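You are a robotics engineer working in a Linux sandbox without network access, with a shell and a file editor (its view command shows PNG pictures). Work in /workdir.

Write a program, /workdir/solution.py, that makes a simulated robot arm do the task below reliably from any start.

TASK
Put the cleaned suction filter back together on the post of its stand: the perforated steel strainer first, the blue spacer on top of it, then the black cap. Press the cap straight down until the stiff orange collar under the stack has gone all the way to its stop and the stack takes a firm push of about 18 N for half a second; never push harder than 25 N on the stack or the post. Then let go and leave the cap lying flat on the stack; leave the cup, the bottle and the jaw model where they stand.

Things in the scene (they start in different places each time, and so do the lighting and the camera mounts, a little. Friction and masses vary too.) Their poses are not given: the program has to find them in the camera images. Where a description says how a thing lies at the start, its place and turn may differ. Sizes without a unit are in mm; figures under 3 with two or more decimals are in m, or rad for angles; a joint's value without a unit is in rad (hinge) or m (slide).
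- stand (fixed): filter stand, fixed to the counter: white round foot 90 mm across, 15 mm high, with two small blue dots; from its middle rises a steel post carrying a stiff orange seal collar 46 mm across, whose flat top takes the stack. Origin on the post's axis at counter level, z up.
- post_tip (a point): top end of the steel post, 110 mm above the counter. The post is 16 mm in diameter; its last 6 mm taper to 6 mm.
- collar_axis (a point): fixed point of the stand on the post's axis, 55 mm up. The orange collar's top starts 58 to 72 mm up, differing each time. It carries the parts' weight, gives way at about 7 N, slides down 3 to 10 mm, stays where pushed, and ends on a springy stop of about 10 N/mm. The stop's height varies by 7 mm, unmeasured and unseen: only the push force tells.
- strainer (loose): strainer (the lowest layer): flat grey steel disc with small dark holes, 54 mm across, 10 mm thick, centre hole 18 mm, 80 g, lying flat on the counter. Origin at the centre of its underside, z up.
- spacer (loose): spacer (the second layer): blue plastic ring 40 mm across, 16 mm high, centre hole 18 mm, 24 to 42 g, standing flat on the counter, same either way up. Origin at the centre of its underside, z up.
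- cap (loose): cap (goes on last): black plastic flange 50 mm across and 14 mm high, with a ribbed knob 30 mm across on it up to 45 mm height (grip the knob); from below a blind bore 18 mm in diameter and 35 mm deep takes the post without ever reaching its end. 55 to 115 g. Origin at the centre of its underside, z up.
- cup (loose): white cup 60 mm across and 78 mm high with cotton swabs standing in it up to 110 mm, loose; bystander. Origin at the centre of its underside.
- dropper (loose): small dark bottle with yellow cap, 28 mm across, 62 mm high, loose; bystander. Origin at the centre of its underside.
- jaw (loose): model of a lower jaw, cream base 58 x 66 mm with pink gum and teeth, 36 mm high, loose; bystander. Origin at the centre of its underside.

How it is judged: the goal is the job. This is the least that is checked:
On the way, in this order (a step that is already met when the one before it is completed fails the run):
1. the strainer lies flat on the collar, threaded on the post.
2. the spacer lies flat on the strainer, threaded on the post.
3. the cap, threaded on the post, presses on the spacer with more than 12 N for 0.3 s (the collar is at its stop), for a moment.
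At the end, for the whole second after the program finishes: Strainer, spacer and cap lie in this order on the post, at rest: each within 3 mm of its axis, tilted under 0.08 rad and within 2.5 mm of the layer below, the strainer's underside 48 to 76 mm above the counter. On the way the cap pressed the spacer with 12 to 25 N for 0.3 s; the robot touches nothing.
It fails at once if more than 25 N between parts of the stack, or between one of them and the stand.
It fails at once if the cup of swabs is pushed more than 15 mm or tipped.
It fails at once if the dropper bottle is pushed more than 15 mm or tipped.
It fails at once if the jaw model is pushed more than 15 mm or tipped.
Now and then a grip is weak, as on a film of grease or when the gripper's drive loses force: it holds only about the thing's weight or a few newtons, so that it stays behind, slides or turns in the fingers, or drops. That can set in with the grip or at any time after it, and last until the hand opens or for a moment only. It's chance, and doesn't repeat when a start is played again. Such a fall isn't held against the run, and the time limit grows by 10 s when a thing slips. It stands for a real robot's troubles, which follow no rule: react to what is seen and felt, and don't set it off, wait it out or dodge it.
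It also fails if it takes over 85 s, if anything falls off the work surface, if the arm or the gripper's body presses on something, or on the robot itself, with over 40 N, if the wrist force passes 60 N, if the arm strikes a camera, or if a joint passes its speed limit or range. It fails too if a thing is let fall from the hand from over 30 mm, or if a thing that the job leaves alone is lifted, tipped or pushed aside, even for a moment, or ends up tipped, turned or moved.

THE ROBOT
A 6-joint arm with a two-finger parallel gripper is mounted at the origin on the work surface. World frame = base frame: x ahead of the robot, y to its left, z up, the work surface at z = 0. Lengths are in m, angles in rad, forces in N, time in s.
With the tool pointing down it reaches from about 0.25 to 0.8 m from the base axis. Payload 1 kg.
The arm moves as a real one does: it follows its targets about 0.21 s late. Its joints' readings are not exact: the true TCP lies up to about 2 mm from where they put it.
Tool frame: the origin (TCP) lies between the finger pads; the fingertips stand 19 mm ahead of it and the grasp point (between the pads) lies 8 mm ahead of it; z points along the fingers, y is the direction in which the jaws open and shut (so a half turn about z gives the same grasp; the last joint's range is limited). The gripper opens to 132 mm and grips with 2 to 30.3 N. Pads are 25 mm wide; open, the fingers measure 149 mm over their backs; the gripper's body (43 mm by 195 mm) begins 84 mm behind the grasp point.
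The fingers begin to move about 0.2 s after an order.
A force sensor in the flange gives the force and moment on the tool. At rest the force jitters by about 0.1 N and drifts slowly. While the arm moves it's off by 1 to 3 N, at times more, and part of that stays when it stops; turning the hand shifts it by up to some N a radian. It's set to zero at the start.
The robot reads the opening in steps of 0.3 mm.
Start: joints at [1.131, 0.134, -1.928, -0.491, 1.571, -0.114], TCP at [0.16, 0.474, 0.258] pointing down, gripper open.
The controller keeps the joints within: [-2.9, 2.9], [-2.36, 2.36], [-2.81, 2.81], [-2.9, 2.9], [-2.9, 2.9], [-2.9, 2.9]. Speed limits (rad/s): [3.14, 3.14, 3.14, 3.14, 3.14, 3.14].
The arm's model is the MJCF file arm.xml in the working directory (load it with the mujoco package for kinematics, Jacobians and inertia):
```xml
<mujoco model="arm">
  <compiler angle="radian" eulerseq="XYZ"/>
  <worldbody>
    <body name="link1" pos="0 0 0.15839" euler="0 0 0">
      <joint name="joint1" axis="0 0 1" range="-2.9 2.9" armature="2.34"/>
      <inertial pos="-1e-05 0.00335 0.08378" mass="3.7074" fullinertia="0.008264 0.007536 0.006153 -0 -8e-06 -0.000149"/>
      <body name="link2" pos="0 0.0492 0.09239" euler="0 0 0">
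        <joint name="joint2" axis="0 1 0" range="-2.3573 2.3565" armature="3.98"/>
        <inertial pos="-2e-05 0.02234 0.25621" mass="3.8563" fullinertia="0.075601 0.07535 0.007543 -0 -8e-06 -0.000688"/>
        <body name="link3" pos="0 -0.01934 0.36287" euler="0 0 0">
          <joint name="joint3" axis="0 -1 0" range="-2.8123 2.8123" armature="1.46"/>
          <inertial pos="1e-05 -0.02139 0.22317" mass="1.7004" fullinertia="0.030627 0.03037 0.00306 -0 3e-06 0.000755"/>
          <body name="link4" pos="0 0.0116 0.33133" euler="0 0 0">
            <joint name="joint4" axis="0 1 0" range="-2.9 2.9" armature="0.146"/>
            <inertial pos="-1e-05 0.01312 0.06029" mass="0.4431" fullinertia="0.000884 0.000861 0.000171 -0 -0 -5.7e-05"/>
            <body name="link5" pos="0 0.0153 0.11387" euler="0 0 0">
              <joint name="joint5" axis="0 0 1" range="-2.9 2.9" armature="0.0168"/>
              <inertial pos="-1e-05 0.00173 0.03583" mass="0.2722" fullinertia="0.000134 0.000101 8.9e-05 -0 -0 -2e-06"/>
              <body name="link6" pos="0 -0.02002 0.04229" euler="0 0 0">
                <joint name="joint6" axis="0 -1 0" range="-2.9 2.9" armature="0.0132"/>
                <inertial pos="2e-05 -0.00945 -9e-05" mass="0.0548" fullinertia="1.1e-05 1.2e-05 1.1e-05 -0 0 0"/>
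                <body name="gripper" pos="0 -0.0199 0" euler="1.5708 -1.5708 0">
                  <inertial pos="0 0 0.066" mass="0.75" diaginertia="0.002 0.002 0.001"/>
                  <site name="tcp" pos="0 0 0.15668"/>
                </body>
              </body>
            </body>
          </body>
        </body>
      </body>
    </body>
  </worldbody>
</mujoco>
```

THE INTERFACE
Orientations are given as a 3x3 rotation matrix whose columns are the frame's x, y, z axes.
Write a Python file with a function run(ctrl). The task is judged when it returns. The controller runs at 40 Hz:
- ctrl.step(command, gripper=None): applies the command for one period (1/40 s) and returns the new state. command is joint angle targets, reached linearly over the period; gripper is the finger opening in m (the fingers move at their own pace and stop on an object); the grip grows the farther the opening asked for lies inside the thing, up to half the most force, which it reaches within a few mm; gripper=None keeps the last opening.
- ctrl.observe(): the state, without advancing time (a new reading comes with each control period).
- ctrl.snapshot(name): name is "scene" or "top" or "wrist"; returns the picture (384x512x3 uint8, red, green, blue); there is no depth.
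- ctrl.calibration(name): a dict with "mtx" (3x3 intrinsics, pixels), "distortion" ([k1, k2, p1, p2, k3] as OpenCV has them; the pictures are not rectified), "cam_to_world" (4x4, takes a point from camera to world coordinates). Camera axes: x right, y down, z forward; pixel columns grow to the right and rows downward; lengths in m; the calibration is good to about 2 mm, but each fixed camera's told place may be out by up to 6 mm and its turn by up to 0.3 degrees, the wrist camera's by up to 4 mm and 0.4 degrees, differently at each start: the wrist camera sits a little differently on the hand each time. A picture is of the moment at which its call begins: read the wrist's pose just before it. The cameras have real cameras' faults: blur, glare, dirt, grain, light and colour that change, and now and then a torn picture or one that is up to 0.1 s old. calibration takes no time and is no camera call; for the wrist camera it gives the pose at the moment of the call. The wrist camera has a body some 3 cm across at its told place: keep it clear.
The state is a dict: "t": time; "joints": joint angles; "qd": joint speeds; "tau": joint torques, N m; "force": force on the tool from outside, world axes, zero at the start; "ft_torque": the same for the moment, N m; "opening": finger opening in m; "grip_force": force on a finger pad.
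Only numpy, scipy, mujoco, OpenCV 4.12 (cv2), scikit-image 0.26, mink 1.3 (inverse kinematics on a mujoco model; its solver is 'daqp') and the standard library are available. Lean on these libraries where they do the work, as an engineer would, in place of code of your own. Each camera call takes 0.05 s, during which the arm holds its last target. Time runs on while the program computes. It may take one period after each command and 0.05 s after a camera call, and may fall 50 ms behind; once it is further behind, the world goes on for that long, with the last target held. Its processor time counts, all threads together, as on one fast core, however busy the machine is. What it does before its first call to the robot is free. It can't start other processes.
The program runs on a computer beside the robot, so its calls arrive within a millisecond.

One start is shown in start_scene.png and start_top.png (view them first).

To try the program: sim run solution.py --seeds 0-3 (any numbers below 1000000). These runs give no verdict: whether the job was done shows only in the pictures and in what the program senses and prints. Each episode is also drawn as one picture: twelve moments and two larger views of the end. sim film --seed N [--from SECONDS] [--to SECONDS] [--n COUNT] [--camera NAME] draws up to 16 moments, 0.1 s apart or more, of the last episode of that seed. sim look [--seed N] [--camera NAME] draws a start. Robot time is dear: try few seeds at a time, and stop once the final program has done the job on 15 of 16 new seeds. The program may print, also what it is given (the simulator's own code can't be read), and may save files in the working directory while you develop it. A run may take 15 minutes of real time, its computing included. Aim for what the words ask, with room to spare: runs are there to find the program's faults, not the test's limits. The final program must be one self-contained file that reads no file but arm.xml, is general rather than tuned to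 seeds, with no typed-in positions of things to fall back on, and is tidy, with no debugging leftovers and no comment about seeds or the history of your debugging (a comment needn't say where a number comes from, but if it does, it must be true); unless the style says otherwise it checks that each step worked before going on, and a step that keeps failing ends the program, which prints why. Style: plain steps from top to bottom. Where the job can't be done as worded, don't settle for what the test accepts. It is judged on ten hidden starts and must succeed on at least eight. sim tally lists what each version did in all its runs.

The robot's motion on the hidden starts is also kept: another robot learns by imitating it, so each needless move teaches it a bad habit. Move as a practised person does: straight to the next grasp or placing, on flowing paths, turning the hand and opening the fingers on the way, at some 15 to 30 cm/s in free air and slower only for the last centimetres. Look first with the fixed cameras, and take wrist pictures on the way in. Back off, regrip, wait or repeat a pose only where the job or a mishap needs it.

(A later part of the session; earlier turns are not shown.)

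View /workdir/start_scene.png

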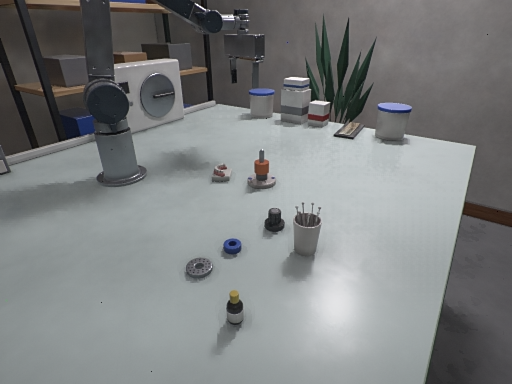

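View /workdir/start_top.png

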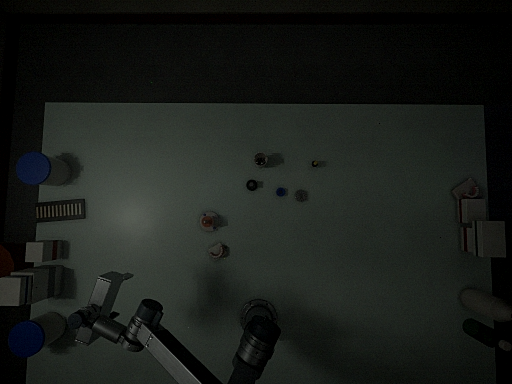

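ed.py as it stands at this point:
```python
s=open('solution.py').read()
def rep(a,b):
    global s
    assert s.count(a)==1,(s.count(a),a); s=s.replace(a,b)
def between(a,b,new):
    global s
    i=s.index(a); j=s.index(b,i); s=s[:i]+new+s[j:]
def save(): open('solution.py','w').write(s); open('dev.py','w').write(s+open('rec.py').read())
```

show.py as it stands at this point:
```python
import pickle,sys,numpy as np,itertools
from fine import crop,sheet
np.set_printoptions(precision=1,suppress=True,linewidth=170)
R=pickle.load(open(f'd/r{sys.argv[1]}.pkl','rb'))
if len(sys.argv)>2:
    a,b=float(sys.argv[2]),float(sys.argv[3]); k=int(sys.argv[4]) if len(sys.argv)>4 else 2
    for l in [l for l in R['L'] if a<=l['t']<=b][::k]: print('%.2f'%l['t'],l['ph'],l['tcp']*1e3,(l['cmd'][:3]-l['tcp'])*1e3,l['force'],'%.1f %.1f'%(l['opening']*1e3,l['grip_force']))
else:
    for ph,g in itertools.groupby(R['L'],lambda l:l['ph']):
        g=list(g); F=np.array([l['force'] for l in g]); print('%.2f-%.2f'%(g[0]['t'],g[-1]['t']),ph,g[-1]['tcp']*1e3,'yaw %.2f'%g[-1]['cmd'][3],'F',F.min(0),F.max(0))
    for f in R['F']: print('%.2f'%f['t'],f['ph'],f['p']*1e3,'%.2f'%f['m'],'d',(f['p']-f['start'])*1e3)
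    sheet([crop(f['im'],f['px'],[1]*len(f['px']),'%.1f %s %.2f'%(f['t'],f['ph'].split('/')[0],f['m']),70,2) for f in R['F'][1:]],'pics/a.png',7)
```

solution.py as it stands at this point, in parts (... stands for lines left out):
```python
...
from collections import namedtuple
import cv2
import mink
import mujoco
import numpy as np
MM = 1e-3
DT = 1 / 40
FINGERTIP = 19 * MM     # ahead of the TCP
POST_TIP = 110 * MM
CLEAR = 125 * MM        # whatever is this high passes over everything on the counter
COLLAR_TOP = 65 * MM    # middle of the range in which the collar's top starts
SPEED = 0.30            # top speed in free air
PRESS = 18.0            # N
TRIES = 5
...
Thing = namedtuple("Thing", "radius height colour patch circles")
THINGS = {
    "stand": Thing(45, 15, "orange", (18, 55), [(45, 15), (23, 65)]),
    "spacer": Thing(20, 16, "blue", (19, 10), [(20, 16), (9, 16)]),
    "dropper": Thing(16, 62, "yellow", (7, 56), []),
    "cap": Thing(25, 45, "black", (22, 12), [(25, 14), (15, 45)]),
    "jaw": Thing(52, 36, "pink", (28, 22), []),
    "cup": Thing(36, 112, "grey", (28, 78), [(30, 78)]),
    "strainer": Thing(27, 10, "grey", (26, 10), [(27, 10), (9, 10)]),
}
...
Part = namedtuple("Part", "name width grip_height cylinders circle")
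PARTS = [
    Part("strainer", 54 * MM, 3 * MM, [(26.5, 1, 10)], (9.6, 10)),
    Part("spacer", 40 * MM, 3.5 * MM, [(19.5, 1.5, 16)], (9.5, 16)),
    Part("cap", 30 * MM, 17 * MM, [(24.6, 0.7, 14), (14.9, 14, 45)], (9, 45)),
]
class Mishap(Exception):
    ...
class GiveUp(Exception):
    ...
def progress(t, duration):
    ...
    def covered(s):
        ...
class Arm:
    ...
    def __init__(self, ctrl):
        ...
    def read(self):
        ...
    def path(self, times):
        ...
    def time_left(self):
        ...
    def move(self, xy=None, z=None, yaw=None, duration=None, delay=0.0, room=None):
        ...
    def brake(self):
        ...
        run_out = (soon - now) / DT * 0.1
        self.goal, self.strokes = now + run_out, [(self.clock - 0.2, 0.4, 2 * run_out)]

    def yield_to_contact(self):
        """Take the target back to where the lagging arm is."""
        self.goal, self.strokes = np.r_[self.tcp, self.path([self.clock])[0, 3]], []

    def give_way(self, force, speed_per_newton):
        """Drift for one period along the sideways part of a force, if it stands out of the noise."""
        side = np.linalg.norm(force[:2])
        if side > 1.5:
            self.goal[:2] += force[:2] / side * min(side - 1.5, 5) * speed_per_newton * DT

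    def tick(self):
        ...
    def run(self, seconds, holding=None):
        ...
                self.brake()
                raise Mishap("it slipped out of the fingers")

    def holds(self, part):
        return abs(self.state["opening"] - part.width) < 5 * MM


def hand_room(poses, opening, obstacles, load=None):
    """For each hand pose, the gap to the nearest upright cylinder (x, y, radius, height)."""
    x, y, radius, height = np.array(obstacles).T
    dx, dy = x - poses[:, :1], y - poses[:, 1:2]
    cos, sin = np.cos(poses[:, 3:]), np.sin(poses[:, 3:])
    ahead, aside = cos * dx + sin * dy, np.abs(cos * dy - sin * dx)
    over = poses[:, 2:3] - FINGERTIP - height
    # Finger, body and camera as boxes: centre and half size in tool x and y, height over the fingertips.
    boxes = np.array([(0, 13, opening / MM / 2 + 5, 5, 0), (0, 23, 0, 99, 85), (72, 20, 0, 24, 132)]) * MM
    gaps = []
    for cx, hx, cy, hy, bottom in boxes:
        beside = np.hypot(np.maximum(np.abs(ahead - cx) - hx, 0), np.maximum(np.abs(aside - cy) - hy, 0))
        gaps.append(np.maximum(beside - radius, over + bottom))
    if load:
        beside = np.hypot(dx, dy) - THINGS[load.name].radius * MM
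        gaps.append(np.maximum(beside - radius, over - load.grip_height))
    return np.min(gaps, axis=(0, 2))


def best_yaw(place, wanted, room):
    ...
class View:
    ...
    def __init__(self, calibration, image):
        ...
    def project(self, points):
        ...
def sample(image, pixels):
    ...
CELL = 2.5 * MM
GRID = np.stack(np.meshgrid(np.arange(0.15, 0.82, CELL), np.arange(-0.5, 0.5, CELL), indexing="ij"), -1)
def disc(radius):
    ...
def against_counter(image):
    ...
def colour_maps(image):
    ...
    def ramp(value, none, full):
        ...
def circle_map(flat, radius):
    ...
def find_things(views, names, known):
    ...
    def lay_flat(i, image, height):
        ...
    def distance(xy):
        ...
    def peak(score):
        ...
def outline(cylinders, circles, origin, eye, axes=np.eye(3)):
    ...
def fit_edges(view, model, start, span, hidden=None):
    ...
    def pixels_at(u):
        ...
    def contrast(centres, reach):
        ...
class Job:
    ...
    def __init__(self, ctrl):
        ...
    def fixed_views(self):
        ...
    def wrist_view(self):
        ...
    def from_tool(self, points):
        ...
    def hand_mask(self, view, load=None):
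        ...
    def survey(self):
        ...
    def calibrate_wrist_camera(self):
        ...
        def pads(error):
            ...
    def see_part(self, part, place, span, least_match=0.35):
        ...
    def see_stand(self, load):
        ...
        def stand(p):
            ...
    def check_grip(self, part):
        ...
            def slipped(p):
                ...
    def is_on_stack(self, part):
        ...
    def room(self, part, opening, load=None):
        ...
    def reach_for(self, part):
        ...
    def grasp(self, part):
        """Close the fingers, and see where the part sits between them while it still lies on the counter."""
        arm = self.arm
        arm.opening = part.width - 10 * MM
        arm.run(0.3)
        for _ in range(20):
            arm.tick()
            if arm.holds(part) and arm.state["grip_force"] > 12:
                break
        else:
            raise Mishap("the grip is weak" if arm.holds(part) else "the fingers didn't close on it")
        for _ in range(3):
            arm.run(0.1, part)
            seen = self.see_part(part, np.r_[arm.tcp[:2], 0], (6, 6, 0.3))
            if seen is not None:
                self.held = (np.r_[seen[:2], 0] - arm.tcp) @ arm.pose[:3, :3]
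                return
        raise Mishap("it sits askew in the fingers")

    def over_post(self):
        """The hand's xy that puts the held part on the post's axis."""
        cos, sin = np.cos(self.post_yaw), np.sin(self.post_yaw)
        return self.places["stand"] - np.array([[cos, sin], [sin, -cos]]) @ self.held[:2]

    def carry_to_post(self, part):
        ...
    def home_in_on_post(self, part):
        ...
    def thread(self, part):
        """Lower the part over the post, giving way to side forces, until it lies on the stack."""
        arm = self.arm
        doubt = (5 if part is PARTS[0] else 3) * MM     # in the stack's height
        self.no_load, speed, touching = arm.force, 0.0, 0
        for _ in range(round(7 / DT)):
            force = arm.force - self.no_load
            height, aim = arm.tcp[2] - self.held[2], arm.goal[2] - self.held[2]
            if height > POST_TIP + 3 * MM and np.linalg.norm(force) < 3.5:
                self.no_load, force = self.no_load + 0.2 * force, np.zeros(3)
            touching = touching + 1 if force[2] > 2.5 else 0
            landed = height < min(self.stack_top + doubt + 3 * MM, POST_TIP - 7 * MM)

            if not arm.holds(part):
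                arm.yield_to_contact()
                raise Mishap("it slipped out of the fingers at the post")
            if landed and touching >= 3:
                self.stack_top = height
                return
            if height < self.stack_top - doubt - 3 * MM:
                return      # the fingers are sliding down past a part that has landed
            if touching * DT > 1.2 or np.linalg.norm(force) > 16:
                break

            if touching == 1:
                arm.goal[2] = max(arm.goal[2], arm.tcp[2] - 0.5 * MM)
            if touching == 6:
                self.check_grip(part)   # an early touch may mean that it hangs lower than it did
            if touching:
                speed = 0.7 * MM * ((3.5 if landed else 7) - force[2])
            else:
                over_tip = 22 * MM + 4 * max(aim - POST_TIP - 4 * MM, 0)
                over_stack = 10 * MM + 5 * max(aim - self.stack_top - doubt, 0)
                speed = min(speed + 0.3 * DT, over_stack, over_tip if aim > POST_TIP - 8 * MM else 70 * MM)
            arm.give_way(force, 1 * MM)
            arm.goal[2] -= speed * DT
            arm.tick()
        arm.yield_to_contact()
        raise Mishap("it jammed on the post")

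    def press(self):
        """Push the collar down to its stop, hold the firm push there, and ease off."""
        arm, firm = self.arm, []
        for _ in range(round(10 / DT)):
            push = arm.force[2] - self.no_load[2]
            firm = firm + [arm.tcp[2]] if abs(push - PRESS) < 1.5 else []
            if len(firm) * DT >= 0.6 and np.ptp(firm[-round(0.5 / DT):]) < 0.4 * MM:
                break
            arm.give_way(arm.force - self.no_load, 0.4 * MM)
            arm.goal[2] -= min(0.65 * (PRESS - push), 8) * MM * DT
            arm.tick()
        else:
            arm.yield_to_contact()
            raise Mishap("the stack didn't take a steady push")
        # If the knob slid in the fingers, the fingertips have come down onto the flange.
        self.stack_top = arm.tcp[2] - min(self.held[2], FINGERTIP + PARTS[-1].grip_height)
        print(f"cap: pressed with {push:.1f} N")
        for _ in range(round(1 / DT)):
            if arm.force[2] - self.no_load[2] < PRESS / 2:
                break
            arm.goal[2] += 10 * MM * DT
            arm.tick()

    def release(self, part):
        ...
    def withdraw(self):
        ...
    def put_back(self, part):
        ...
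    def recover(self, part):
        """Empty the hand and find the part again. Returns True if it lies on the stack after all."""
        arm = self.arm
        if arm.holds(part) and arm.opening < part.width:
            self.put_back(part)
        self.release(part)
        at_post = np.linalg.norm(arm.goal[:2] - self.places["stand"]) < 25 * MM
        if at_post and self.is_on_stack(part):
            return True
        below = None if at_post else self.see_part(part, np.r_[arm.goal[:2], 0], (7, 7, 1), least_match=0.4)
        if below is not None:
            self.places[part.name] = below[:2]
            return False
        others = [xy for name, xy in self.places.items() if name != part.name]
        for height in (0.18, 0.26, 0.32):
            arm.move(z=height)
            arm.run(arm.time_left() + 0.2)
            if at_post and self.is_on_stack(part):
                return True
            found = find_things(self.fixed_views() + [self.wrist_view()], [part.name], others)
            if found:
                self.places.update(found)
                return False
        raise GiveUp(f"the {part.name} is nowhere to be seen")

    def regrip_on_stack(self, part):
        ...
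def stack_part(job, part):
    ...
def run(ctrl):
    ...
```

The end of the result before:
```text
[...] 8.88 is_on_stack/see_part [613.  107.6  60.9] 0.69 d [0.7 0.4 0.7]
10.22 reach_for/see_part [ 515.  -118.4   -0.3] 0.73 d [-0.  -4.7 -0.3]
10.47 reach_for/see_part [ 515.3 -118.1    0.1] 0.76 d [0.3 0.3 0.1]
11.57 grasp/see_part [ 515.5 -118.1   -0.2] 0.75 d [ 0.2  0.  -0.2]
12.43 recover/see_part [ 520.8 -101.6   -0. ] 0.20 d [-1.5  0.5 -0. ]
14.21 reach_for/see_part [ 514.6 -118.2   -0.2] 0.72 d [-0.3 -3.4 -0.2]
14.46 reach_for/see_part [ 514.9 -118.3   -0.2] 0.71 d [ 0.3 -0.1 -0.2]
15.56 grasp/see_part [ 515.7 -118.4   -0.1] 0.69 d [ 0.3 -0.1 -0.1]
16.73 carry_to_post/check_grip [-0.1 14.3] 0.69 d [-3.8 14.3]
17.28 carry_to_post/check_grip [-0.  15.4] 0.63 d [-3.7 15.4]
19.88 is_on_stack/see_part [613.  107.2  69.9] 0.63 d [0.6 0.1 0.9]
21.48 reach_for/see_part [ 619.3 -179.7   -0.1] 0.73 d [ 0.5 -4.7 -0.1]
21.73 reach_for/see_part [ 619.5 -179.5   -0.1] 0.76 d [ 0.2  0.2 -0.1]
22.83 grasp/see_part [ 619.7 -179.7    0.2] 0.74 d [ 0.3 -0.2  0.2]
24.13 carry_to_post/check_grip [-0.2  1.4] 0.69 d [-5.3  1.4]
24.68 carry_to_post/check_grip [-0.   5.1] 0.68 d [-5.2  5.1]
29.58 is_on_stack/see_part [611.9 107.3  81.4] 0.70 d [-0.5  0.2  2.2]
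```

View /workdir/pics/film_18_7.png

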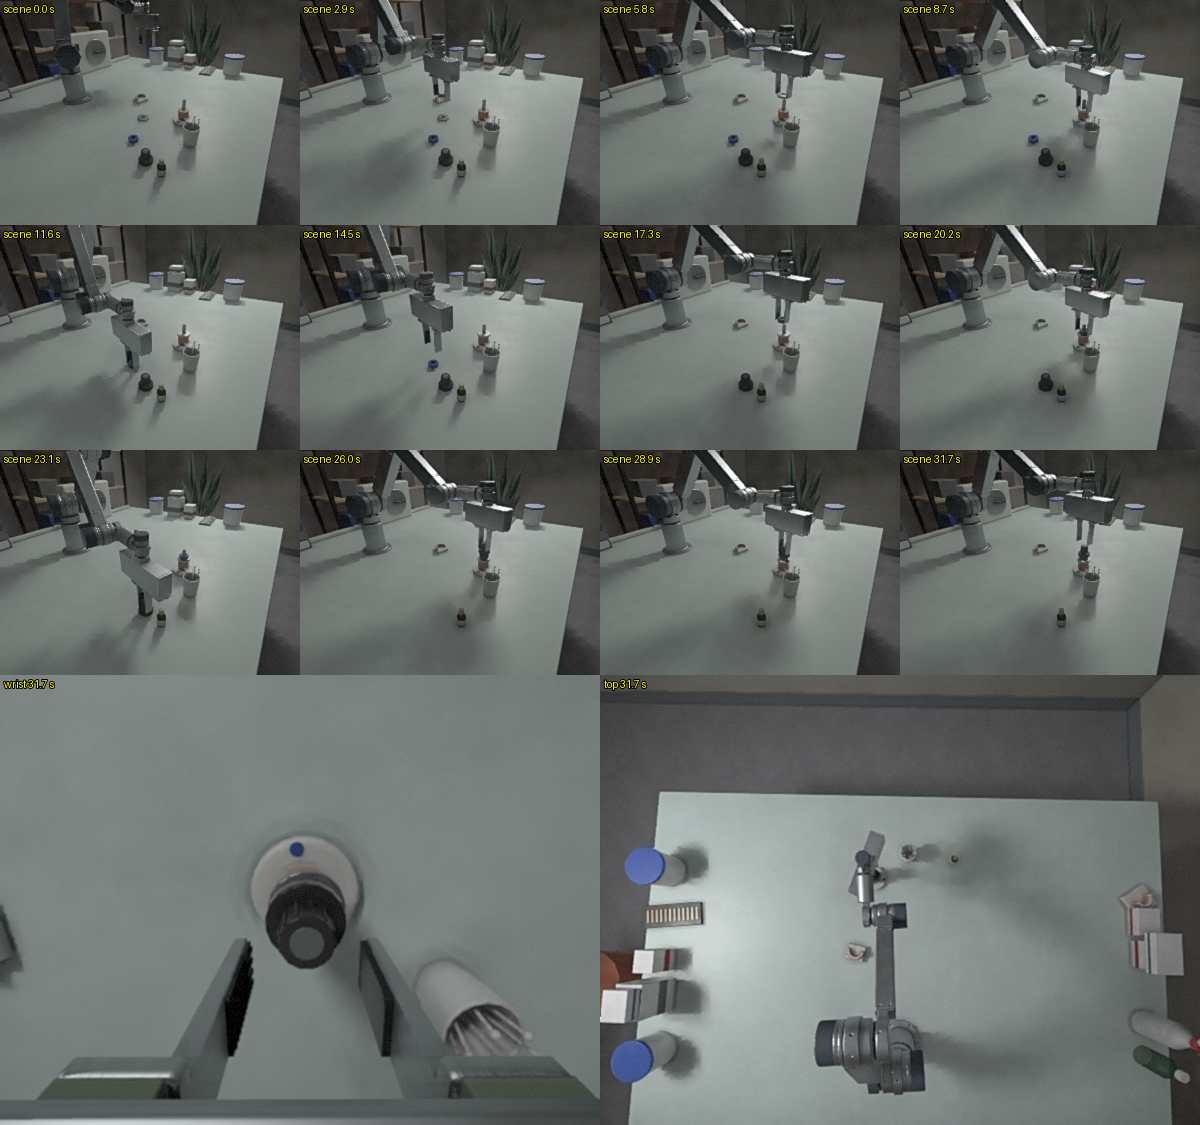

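```bash
cd /workdir; cat > e2.py <<'E'
from ed import *
rep("arm.give_way(arm.force - self.no_load, 0.4 * MM)","arm.give_way(arm.force - self.no_load)")
rep("arm.give_way(force, 1 * MM)","arm.give_way(force)")
rep("def give_way(self, force, speed_per_newton)","def give_way(self, force)")
rep("* speed_per_newton * DT","* MM * DT")
rep("""            arm.goal[2] += 10 * MM * DT
""","""            arm.give_way(arm.force - self.no_load)
            arm.goal[2] += 10 * MM * DT
""")
between("        arm.run(0.3)\n","    def over_post",'''        arm.run(0.3)
        for _ in range(round(0.4 / DT)):
            if arm.grips_firmly(part):
                break
            arm.tick()
        for _ in range(3):
            arm.run(0.1)
            seen = self.see_part(part, np.r_[arm.tcp[:2], 0], (6, 6, 0.3))
            if seen is not None:
                break
        self.held = (np.r_[arm.tcp[:2] if seen is None else seen[:2], 0] - arm.tcp) @ arm.pose[:3, :3]
        arm.read()
        if not arm.grips_firmly(part):
            raise Mishap("the grip is weak" if arm.holds(part) else "the fingers didn't close on it")
        if seen is None:
            raise Mishap("it sits askew in the fingers")

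''')
rep("""< 5 * MM


def hand_room""","""< 5 * MM

    def grips_firmly(self, part):
        return self.holds(part) and self.state["grip_force"] > 11


def hand_room""")
between("        below = None if at_post","        others = [xy for","""        if np.linalg.norm(arm.goal[:2] - self.places[part.name]) < 60 * MM:
            seen = self.see_part(part, np.r_[self.places[part.name], 0], (8, 8, 1), least_match=0.4)
            if seen is not None:
                self.places[part.name] = seen[:2]
                return False
""")
save()
E
python e2.py; cat > drop.py <<'E'

_t1=Arm.tick; _D={'done':set(),'until':-1,'part':None}
_c=Job.carry_to_post
def _carry(self,part):
    if part.name not in _D['done']:
        rng=np.random.default_rng(int(abs(self.places[part.name][0])*1e3)); d=np.linalg.norm(self.places[part.name]-self.places['stand'])
        _D.update(part=part,at=rng.uniform(LO,HI) if HI<1 else rng.uniform(.02,d))
    _c(self,part)
Job.carry_to_post=_carry
def _t2(self):
    p=_D['part']
    if p and np.linalg.norm(self.path([self.clock])[0,:2]-_J[0].places['stand'])<_D['at']:
        print('  [forced drop %s at %.0f mm, t=%.1f]'%(p.name,_D['at']*1e3,self.state['t'])); _D['done'].add(p.name); _D.update(part=None,until=self.clock+.25,w=p.width+.004)
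    o=self.opening
    if self.clock<_D['until']: self.opening=max(o,_D['w'])
    _t1(self); self.opening=o
Arm.tick=_t2
E
(cat dev.py drop.py; echo "LO,HI=0,2") > devd.py; sim run devd.py --seeds 8-11
```

```text
seed 8: stopped at 39.60 s: the program stopped with an error, or used up its computing time (39.6 s, 0.7 s of it while the program computed)
  peaks (forces smoothed over 0.04 s; joint_speed as a share of its limit): {'wrist_N': 5.67, 'joint_speed': 0.44}
  printed:
    Traceback (most recent call last):
      File "/workdir/devd.py", line 809, in run
        _pk.dump(_R,open(f'd/r{k}.pkl','wb'))
        ~~~~~~~~^^^^^^^^^^^^^^^^^^^^^^^^^^^^^
    OSError: [Errno 27] File too large
      [forced drop strainer at 194 mm, t=5.2]
    strainer: it slipped out of the fingers
    strainer: on the post, 67 mm up
      [forced drop spacer at 226 mm, t=17.5]
    spacer: it slipped out of the fingers
    spacer: on the post, 77 mm up
      [forced drop cap at 43 mm, t=31.0]
    cap: it slipped out of the fingers
    cap: the fingers didn't close on it
    Stopped: there is no room for the fingers around the cap
    LOG 72365
seed 9: ran (31.08 s, 0.68 s of it while the program computed)
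  peaks (forces smoothed over 0.04 s; joint_speed as a share of its limit): {'wrist_N': 15.23, 'joint_speed': 0.25}
  printed:
      [forced drop strainer at 133 mm, t=6.0]
    strainer: it slipped out of the fingers
    strainer: on the post, 72 mm up
      [forced drop spacer at 49 mm, t=19.1]
    spacer: it slipped out of the fingers
    spacer: on the post, 65 mm up
      [forced drop cap at 268 mm, t=26.0]
    cap: it slipped out of the fingers
    cap: the hand bumped into something
    Stopped: the hand bumped into something
    LOG 56495
seed 10: stopped at 51.24 s: the program stopped with an error, or used up its computing time (51.24 s, 0.72 s of it while the program computed)
  peaks (forces smoothed over 0.04 s; joint_speed as a share of its limit): {'wrist_N': 27.28, 'joint_speed': 0.33}
  printed:
    Traceback (most recent call last):
      File "/workdir/devd.py", line 809, in run
        _pk.dump(_R,open(f'd/r{k}.pkl','wb'))
        ~~~~~~~~^^^^^^^^^^^^^^^^^^^^^^^^^^^^^
    OSError: [Errno 27] File too large
      [forced drop strainer at 245 mm, t=7.0]
    strainer: it slipped out of the fingers
    strainer: on the post, 66 mm up
      [forced drop spacer at 194 mm, t=19.4]
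    spacer: it slipped out of the fingers
    spacer: it isn't seen on the stack
    spacer: on the post, 98 mm up
      [forced drop cap at 65 mm, t=25.9]
    cap: it slipped out of the fingers
    cap: the fingers didn't close on it
    cap: the wrist camera doesn't show it where it should lie
    cap: pressed with 18.7 N
    cap: on the post, 76 mm up
    The filter is assembled and pressed home.
    LOG 20903
seed 11: ran (47.88 s, 0.61 s of it while the program computed)
  peaks (forces smoothed over 0.04 s; joint_speed as a share of its limit): {'wrist_N': 17.32, 'joint_speed': 0.28}
  printed:
    strainer: it slipped out of the fingers
      [forced drop strainer at 207 mm, t=5.2]
    strainer: it slipped out of the fingers
    strainer: on the post, 58 mm up
      [forced drop spacer at 136 mm, t=20.2]
    spacer: it slipped out of the fingers
    spacer: on the post, 68 mm up
      [forced drop cap at 53 mm, t=33.6]
    cap: it slipped out of the fingers
    cap: pressed with 17.4 N
    cap: on the post, 80 mm up
    The filter is assembled and pressed home.
    LOG 22452
seed 8 drawn, picture: /workdir/pics/film_22_8.png
seed 9 drawn, picture: /workdir/pics/film_22_9.png
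seed 10 drawn, picture: /workdir/pics/film_22_10.png
seed 11 drawn, picture: /workdir/pics/film_22_11.png
4 run
```

View /workdir/pics/film_22_8.png

View /workdir/pics/film_22_9.png

View /workdir/pics/film_22_10.png

```bash
cd /workdir; python show.py 56495; ls -la d | grep r
```

View /workdir/pics/a.png

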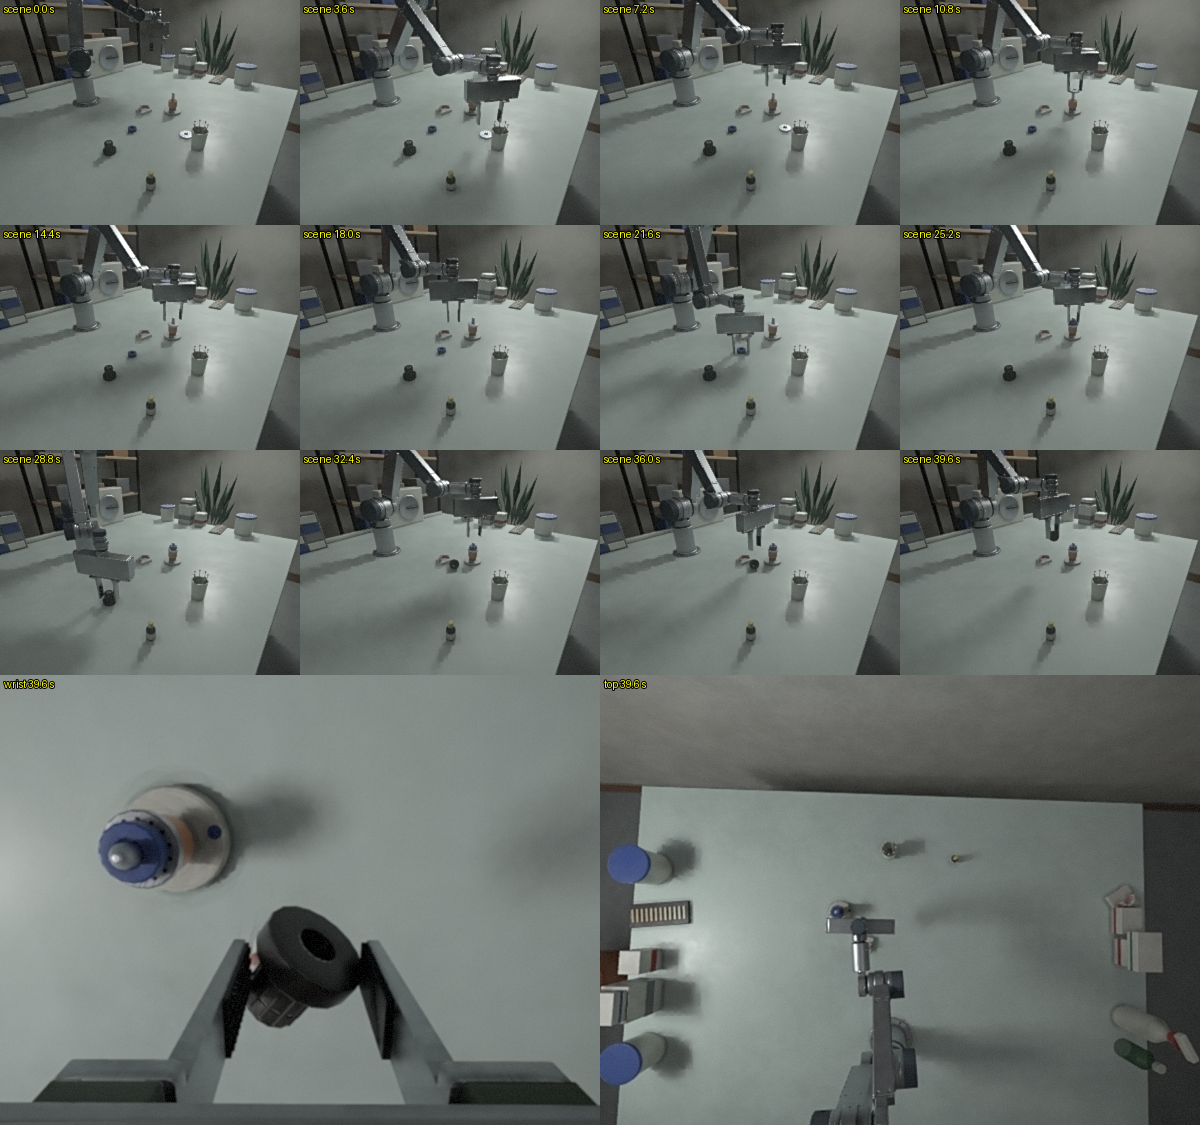

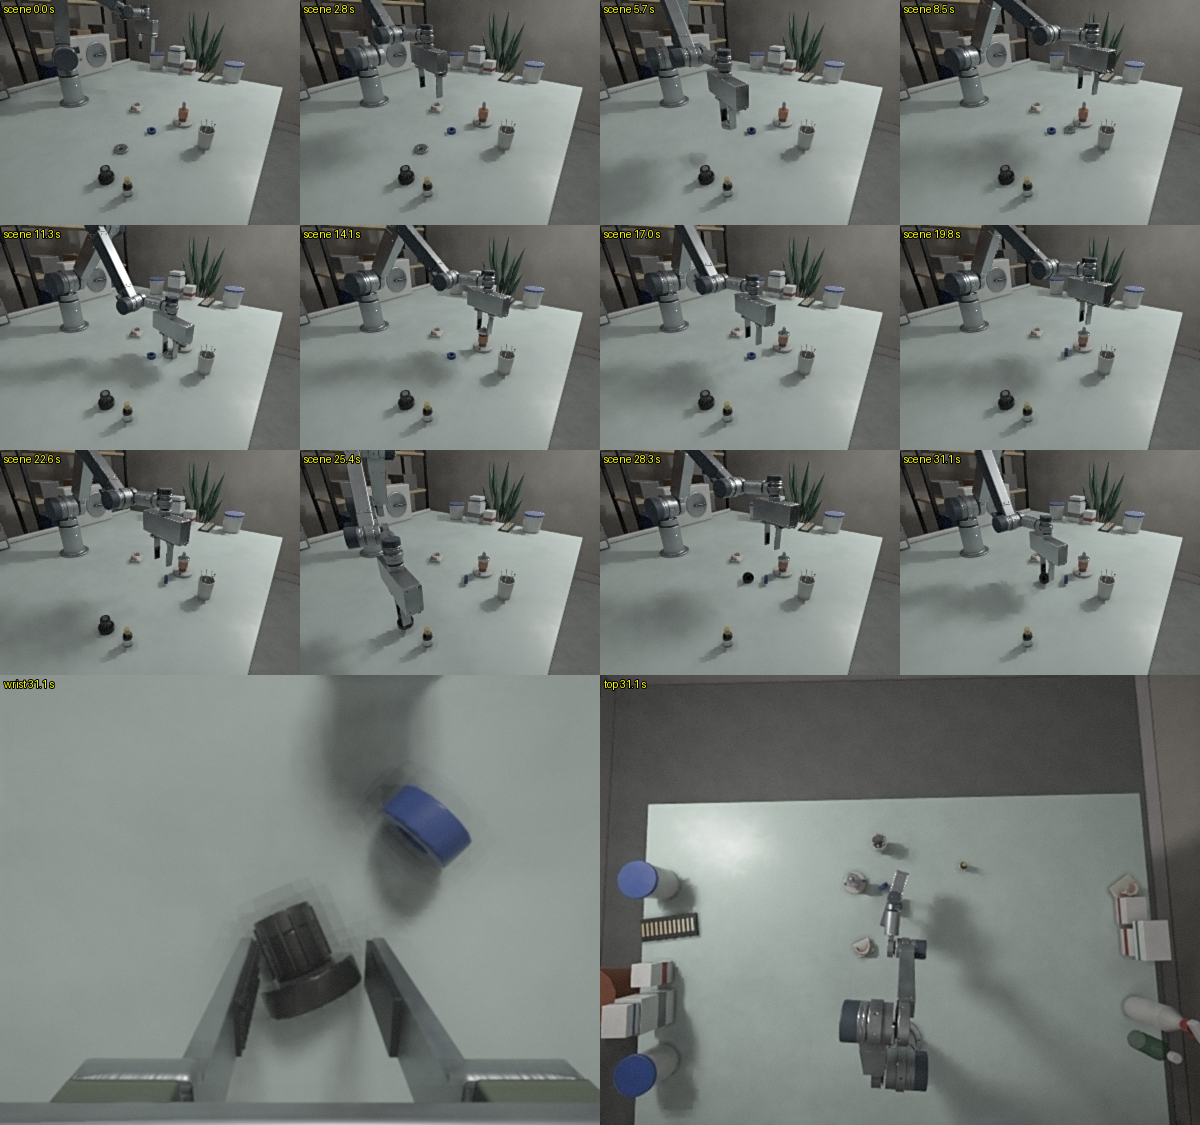

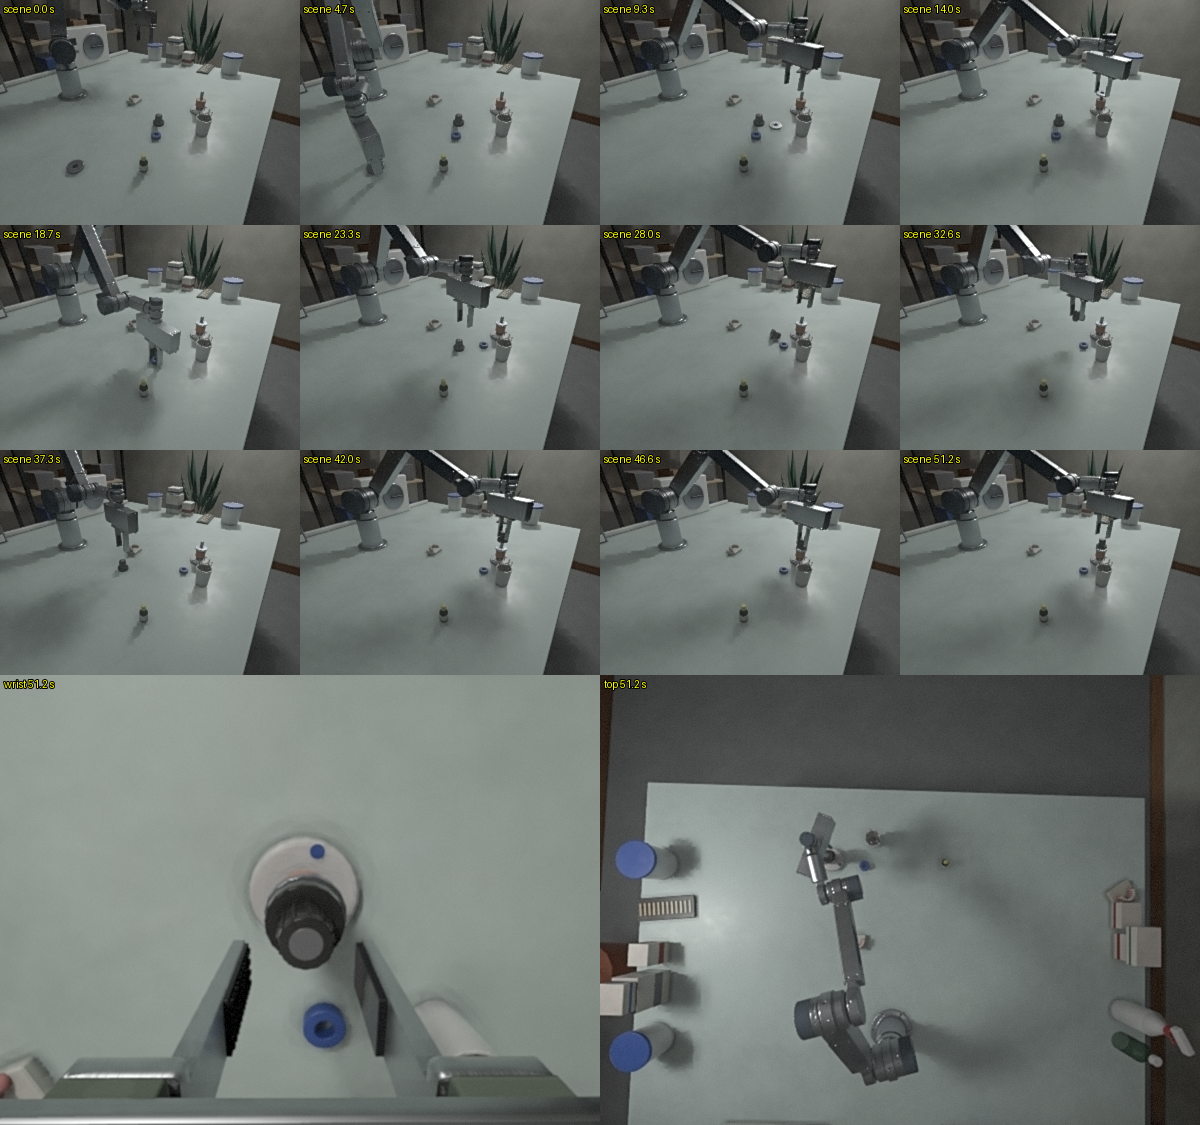

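```text
0.57-4.34 reach_for [ 513.8 -144.1   28.2] yaw 1.24 F [-1.7 -1.8 -1.4] [1.5 2.5 1.8]
4.37-4.79 grasp [ 513.4 -143.9   22.2] yaw 1.24 F [-0.4 -0.8 -0.7] [0.3 1.1 1.7]
4.87-6.19 carry_to_post [572.   22.6 149.6] yaw 1.24 F [-2.1 -3.6 -2.8] [1.4 0.7 2.1]
6.27-6.62 carry_to_post/home_in_on_post [605.6 121.4 150.3] yaw 1.24 F [-1.3 -1.  -1.6] [1.9 1.7 0.2]
6.64-6.94 recover/release [614.1 154.3 148. ] yaw 1.24 F [-0.6 -1.1 -1. ] [0.2 1.7 0. ]
7.02-7.39 recover/is_on_stack [614.6 158.3 147.3] yaw 1.24 F [-0.7 -1.1 -0.9] [ 0.2 -0.1 -0.2]
7.42-8.12 recover [614.9 158.6 179. ] yaw 1.24 F [-0.5 -0.8 -2.2] [ 0.6  0.5 -0.2]
8.19-8.57 recover/is_on_stack [614.6 158.6 179.8] yaw 1.24 F [-0.6 -0.6 -1.1] [-0.1  0.4 -0.5]
8.81-10.48 reach_for [592.5  73.4  27.4] yaw 1.24 F [-1.4 -1.2 -1.4] [0.7 1.6 0.9]
10.51-10.93 grasp [592.7  73.1  22. ] yaw 1.24 F [-0.7 -0.6 -0.7] [-0.   0.3  0.4]
11.01-11.88 carry_to_post [594.7  74.5 123.7] yaw 1.24 F [-2.2 -1.8 -3.2] [1.  0.5 0.1]
11.96-12.53 carry_to_post/home_in_on_post [606.  155.3 147. ] yaw 1.24 F [-1.2 -2.  -2.9] [0.6 1.1 0.4]
12.66-15.21 thread [607.6 162.1  92.4] yaw 1.24 F [-0.9 -1.4 -1.4] [0.7 0.7 3.5]
15.23-15.51 release [607.4 162.1  92. ] yaw 1.24 F [-1.3 -0.4 -0.8] [ 0.  -0.1  4.4]
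15.58-17.58 reach_for [536.   17.1  28.2] yaw 1.24 F [-1.3 -1.7 -1.8] [1.3 2.2 1. ]
17.61-18.03 grasp [536.1  15.4  22.6] yaw 1.24 F [-0.9 -0.5 -0.4] [0.3 0.5 1.9]
18.11-19.48 carry_to_post [603.3 146.9 150.7] yaw 1.24 F [-2.4 -2.6 -2.1] [1.  1.5 1.5]
19.56-19.66 carry_to_post/check_grip [606.7 157.7 149. ] yaw 1.24 F [-0.5 -1.  -0.4] [-0.  -0.5  0. ]
19.68-19.98 recover/release [607.  161.3 147.8] yaw 1.24 F [-0.6 -0.9 -0.7] [0.3 0.  0.2]
20.06-20.43 recover/is_on_stack [607.  162.  147.6] yaw 1.24 F [-0.4 -0.6 -0.7] [-0.  -0.2 -0.2]
20.46-21.16 recover [607.2 162.  179. ] yaw 1.24 F [-0.6 -1.3 -1.8] [ 0.4  0.5 -0. ]
21.23-21.46 recover/is_on_stack [606.9 162.  179.6] yaw 1.24 F [-0.6 -0.2 -1.4] [-0.1  0.3 -0.7]
21.53-21.53 release [607.  162.  179.7] yaw 1.24 F [-0.3  0.1 -0.8] [-0.3  0.1 -0.8]
21.61-24.38 reach_for [ 572.  -265.9   39.7] yaw 1.24 F [-2.4 -2.3 -2.5] [1.4 2.9 2.3]
24.41-24.83 grasp [ 572.2 -266.2   36.4] yaw 1.24 F [-0.6 -0.5 -0.5] [0.5 0.3 1.7]
24.91-26.56 carry_to_post [593.8   6.3 161.9] yaw 1.24 F [-1.5 -2.  -2.6] [1.6 0.9 3.2]
26.58-26.88 recover/release [600.9  87.5 163. ] yaw 1.24 F [-1.1 -2.  -2.6] [0.8 1.4 0.4]
26.91-27.51 recover [602.5  99.8 178.8] yaw 1.24 F [-0.8 -0.9 -1.3] [0.8 0.2 0.7]
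27.81-29.58 reach_for [521.8   7.6  46.2] yaw 1.24 F [-3.5 -2.  -1.6] [ 1.6  0.8 10.3]
29.61-29.61 recover/release [522.4   7.4  45.2] yaw 1.24 F [-3.5 -1.6 19.7] [-3.5 -1.6 19.7]
29.68-29.68 recover [522.    7.2  42.2] yaw 1.24 F [-0.9 -0.4 -1.1] [-0.9 -0.4 -1.1]
0.49 calibrate_wrist_camera [-0.7 -1.3 -1.3] 0.99 d [-0.7 -1.3 -1.3]
3.44 reach_for/see_part [ 513.8 -143.8    0.5] 0.71 d [-4.4 -5.2  0.5]
3.69 reach_for/see_part [ 513.9 -144.     0.4] 0.79 d [ 0.1 -0.2  0.4]
4.79 grasp/see_part [ 513.6 -144.9   -0.1] 0.76 d [ 0.2 -1.  -0.1]
6.19 carry_to_post/check_grip [-1.  34.1] 0.61 d [-2.8 34.1]
6.54 carry_to_post/home_in_on_post/see_stand [607.7 161.1  71.5] 0.54 d [-7.4  4.6  6.5]
6.94 recover/is_on_stack/see_part [606.3 156.4  70.4] 0.32 d [-1.4 -4.7 -1.1]
7.09 recover/is_on_stack/see_part [604.3 157.   61.8] 0.25 d [-3.4 -4.1 -9.7]
7.24 recover/is_on_stack/see_part [604.4 157.1  61.3] 0.26 d [ -3.3  -4.  -10.2]
8.12 recover/is_on_stack/see_part [604.6 157.3  64.9] 0.30 d [-3.1 -3.8 -6.5]
8.27 recover/is_on_stack/see_part [604.6 157.4  66.3] 0.31 d [-3.1 -3.7 -5.2]
8.42 recover/is_on_stack/see_part [604.8 157.5  67.2] 0.30 d [-2.9 -3.6 -4.3]
9.58 reach_for/see_part [592.9  73.3   0.4] 0.67 d [-0.8 -4.6  0.4]
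9.83 reach_for/see_part [593.2  73.1   0.2] 0.73 d [ 0.2 -0.2  0.2]
10.93 grasp/see_part [593.1  72.5  -0.1] 0.68 d [ 0.4 -0.6 -0.1]
11.88 carry_to_post/check_grip [-0.7 15.4] 0.60 d [-2.6 15.4]
12.23 carry_to_post/home_in_on_post/see_stand [607.6 161.   70.3] 0.63 d [-0.1 -0.1  5.3]
12.53 carry_to_post/home_in_on_post/see_stand [607.6 161.4  74.9] 0.66 d [-0.1  0.4  9.9]
12.58 carry_to_post/check_grip [-1.1 45.9] 0.55 d [-3.1 45.9]
15.51 is_on_stack/see_part [608.  161.9  72. ] 0.71 d [0.4 0.5 0.4]
16.68 reach_for/see_part [536.6  15.3   0.2] 0.70 d [-1.5 -6.   0.2]
16.93 reach_for/see_part [536.7  15.3   0.2] 0.70 d [ 0.1 -0.   0.2]
18.03 grasp/see_part [536.6  14.8  -0.2] 0.70 d [ 0.5 -0.6 -0.2]
18.93 carry_to_post/check_grip [ 0.  14.2] 0.72 d [-4.4 14.2]
19.48 carry_to_post/check_grip [ 5.1 -6. ] 0.21 d [ 0.6 -6. ]
19.58 carry_to_post/check_grip [ -2.5 -73.6] 0.15 d [ -6.9 -73.6]
19.98 recover/is_on_stack/see_part [609.3 166.5  79.8] 0.33 d [ 1.7  5.1 -1.8]
20.13 recover/is_on_stack/see_part [609.9 166.8  81. ] 0.37 d [ 2.3  5.4 -0.6]
20.28 recover/is_on_stack/see_part [610.  166.8  81.3] 0.36 d [ 2.4  5.3 -0.3]
21.16 recover/is_on_stack/see_part [607.9 161.7  84.4] 0.35 d [0.3 0.2 2.8]
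21.31 recover/is_on_stack/see_part [607.7 162.4  85.6] 0.34 d [0.1 1.  4. ]
21.46 recover/is_on_stack/see_part [605.6 158.   74.6] 0.41 d [-2.  -3.5 -6.9]
21.53 is_on_stack/see_part [607.6 161.8  64.9] 0.44 d [ 0.   0.4 -9.7]
23.48 reach_for/see_part [ 571.9 -266.1    0.1] 0.67 d [-4.1 -5.9  0.1]
23.73 reach_for/see_part [ 572.1 -266.2    0.3] 0.72 d [ 0.2 -0.1  0.3]
24.83 grasp/see_part [ 572.5 -267.     0.3] 0.64 d [ 0.3 -0.8  0.3]
28.71 reach_for/see_part [519.5   5.7  -0. ] 0.26 d [-0.5 -5.7 -0. ]
28.81 reach_for/see_part [520.4   6.   -0.1] 0.28 d [ 0.4 -5.4 -0.1]
29.06 reach_for/see_part [521.    6.5   0. ] 0.27 d [0.6 0.5 0. ]
29.61 recover/see_part [516.4  13.    1.1] 0.24 d [-4.6  6.6  1.1]
drwxr-xr-x 2 agent agent     4096 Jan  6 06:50 .
drwxr-xr-x 4 agent agent     4096 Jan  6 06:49 ..
-rw-r--r-- 1 agent agent 24226695 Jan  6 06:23 m5937.pkl
-rw-r--r-- 1 agent agent 24350107 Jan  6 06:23 m6212.pkl
-rw-r--r-- 1 agent agent  5310550 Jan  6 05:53 p00.pkl
-rw-r--r-- 1 agent agent  5310550 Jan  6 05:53 p01.pkl
-rw-r--r-- 1 agent agent  5310550 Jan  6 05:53 p02.pkl
-rw-r--r-- 1 agent agent  5310550 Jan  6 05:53 p03.pkl
-rw-r--r-- 1 agent agent  5310550 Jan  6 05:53 p04.pkl
-rw-r--r-- 1 agent agent  5310550 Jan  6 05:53 p05.pkl
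-rw-r--r-- 1 agent agent  5310550 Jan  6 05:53 p06.pkl
-rw-r--r-- 1 agent agent  5310550 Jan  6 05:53 p07.pkl
-rw-r--r-- 1 agent agent 31932685 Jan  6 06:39 r20799.pkl
-rw-r--r-- 1 agent agent 67108864 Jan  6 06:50 r20903.pkl
-rw-r--r-- 1 agent agent 59841959 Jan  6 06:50 r22452.pkl
-rw-r--r-- 1 agent agent 21634140 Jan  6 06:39 r24035.pkl
-rw-r--r-- 1 agent agent 21635564 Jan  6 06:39 r52369.pkl
-rw-r--r-- 1 agent agent 24013125 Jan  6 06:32 r52836.pkl
-rw-r--r-- 1 agent agent 50809299 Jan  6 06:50 r56495.pkl
-rw-r--r-- 1 agent agent 21665385 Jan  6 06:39 r63397.pkl
-rw-r--r-- 1 agent agent 31950149 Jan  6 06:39 r67130.pkl
-rw-r--r-- 1 agent agent 67108864 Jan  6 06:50 r72365.pkl
-rw-r--r-- 1 agent agent 21675840 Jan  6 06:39 r97427.pkl
```

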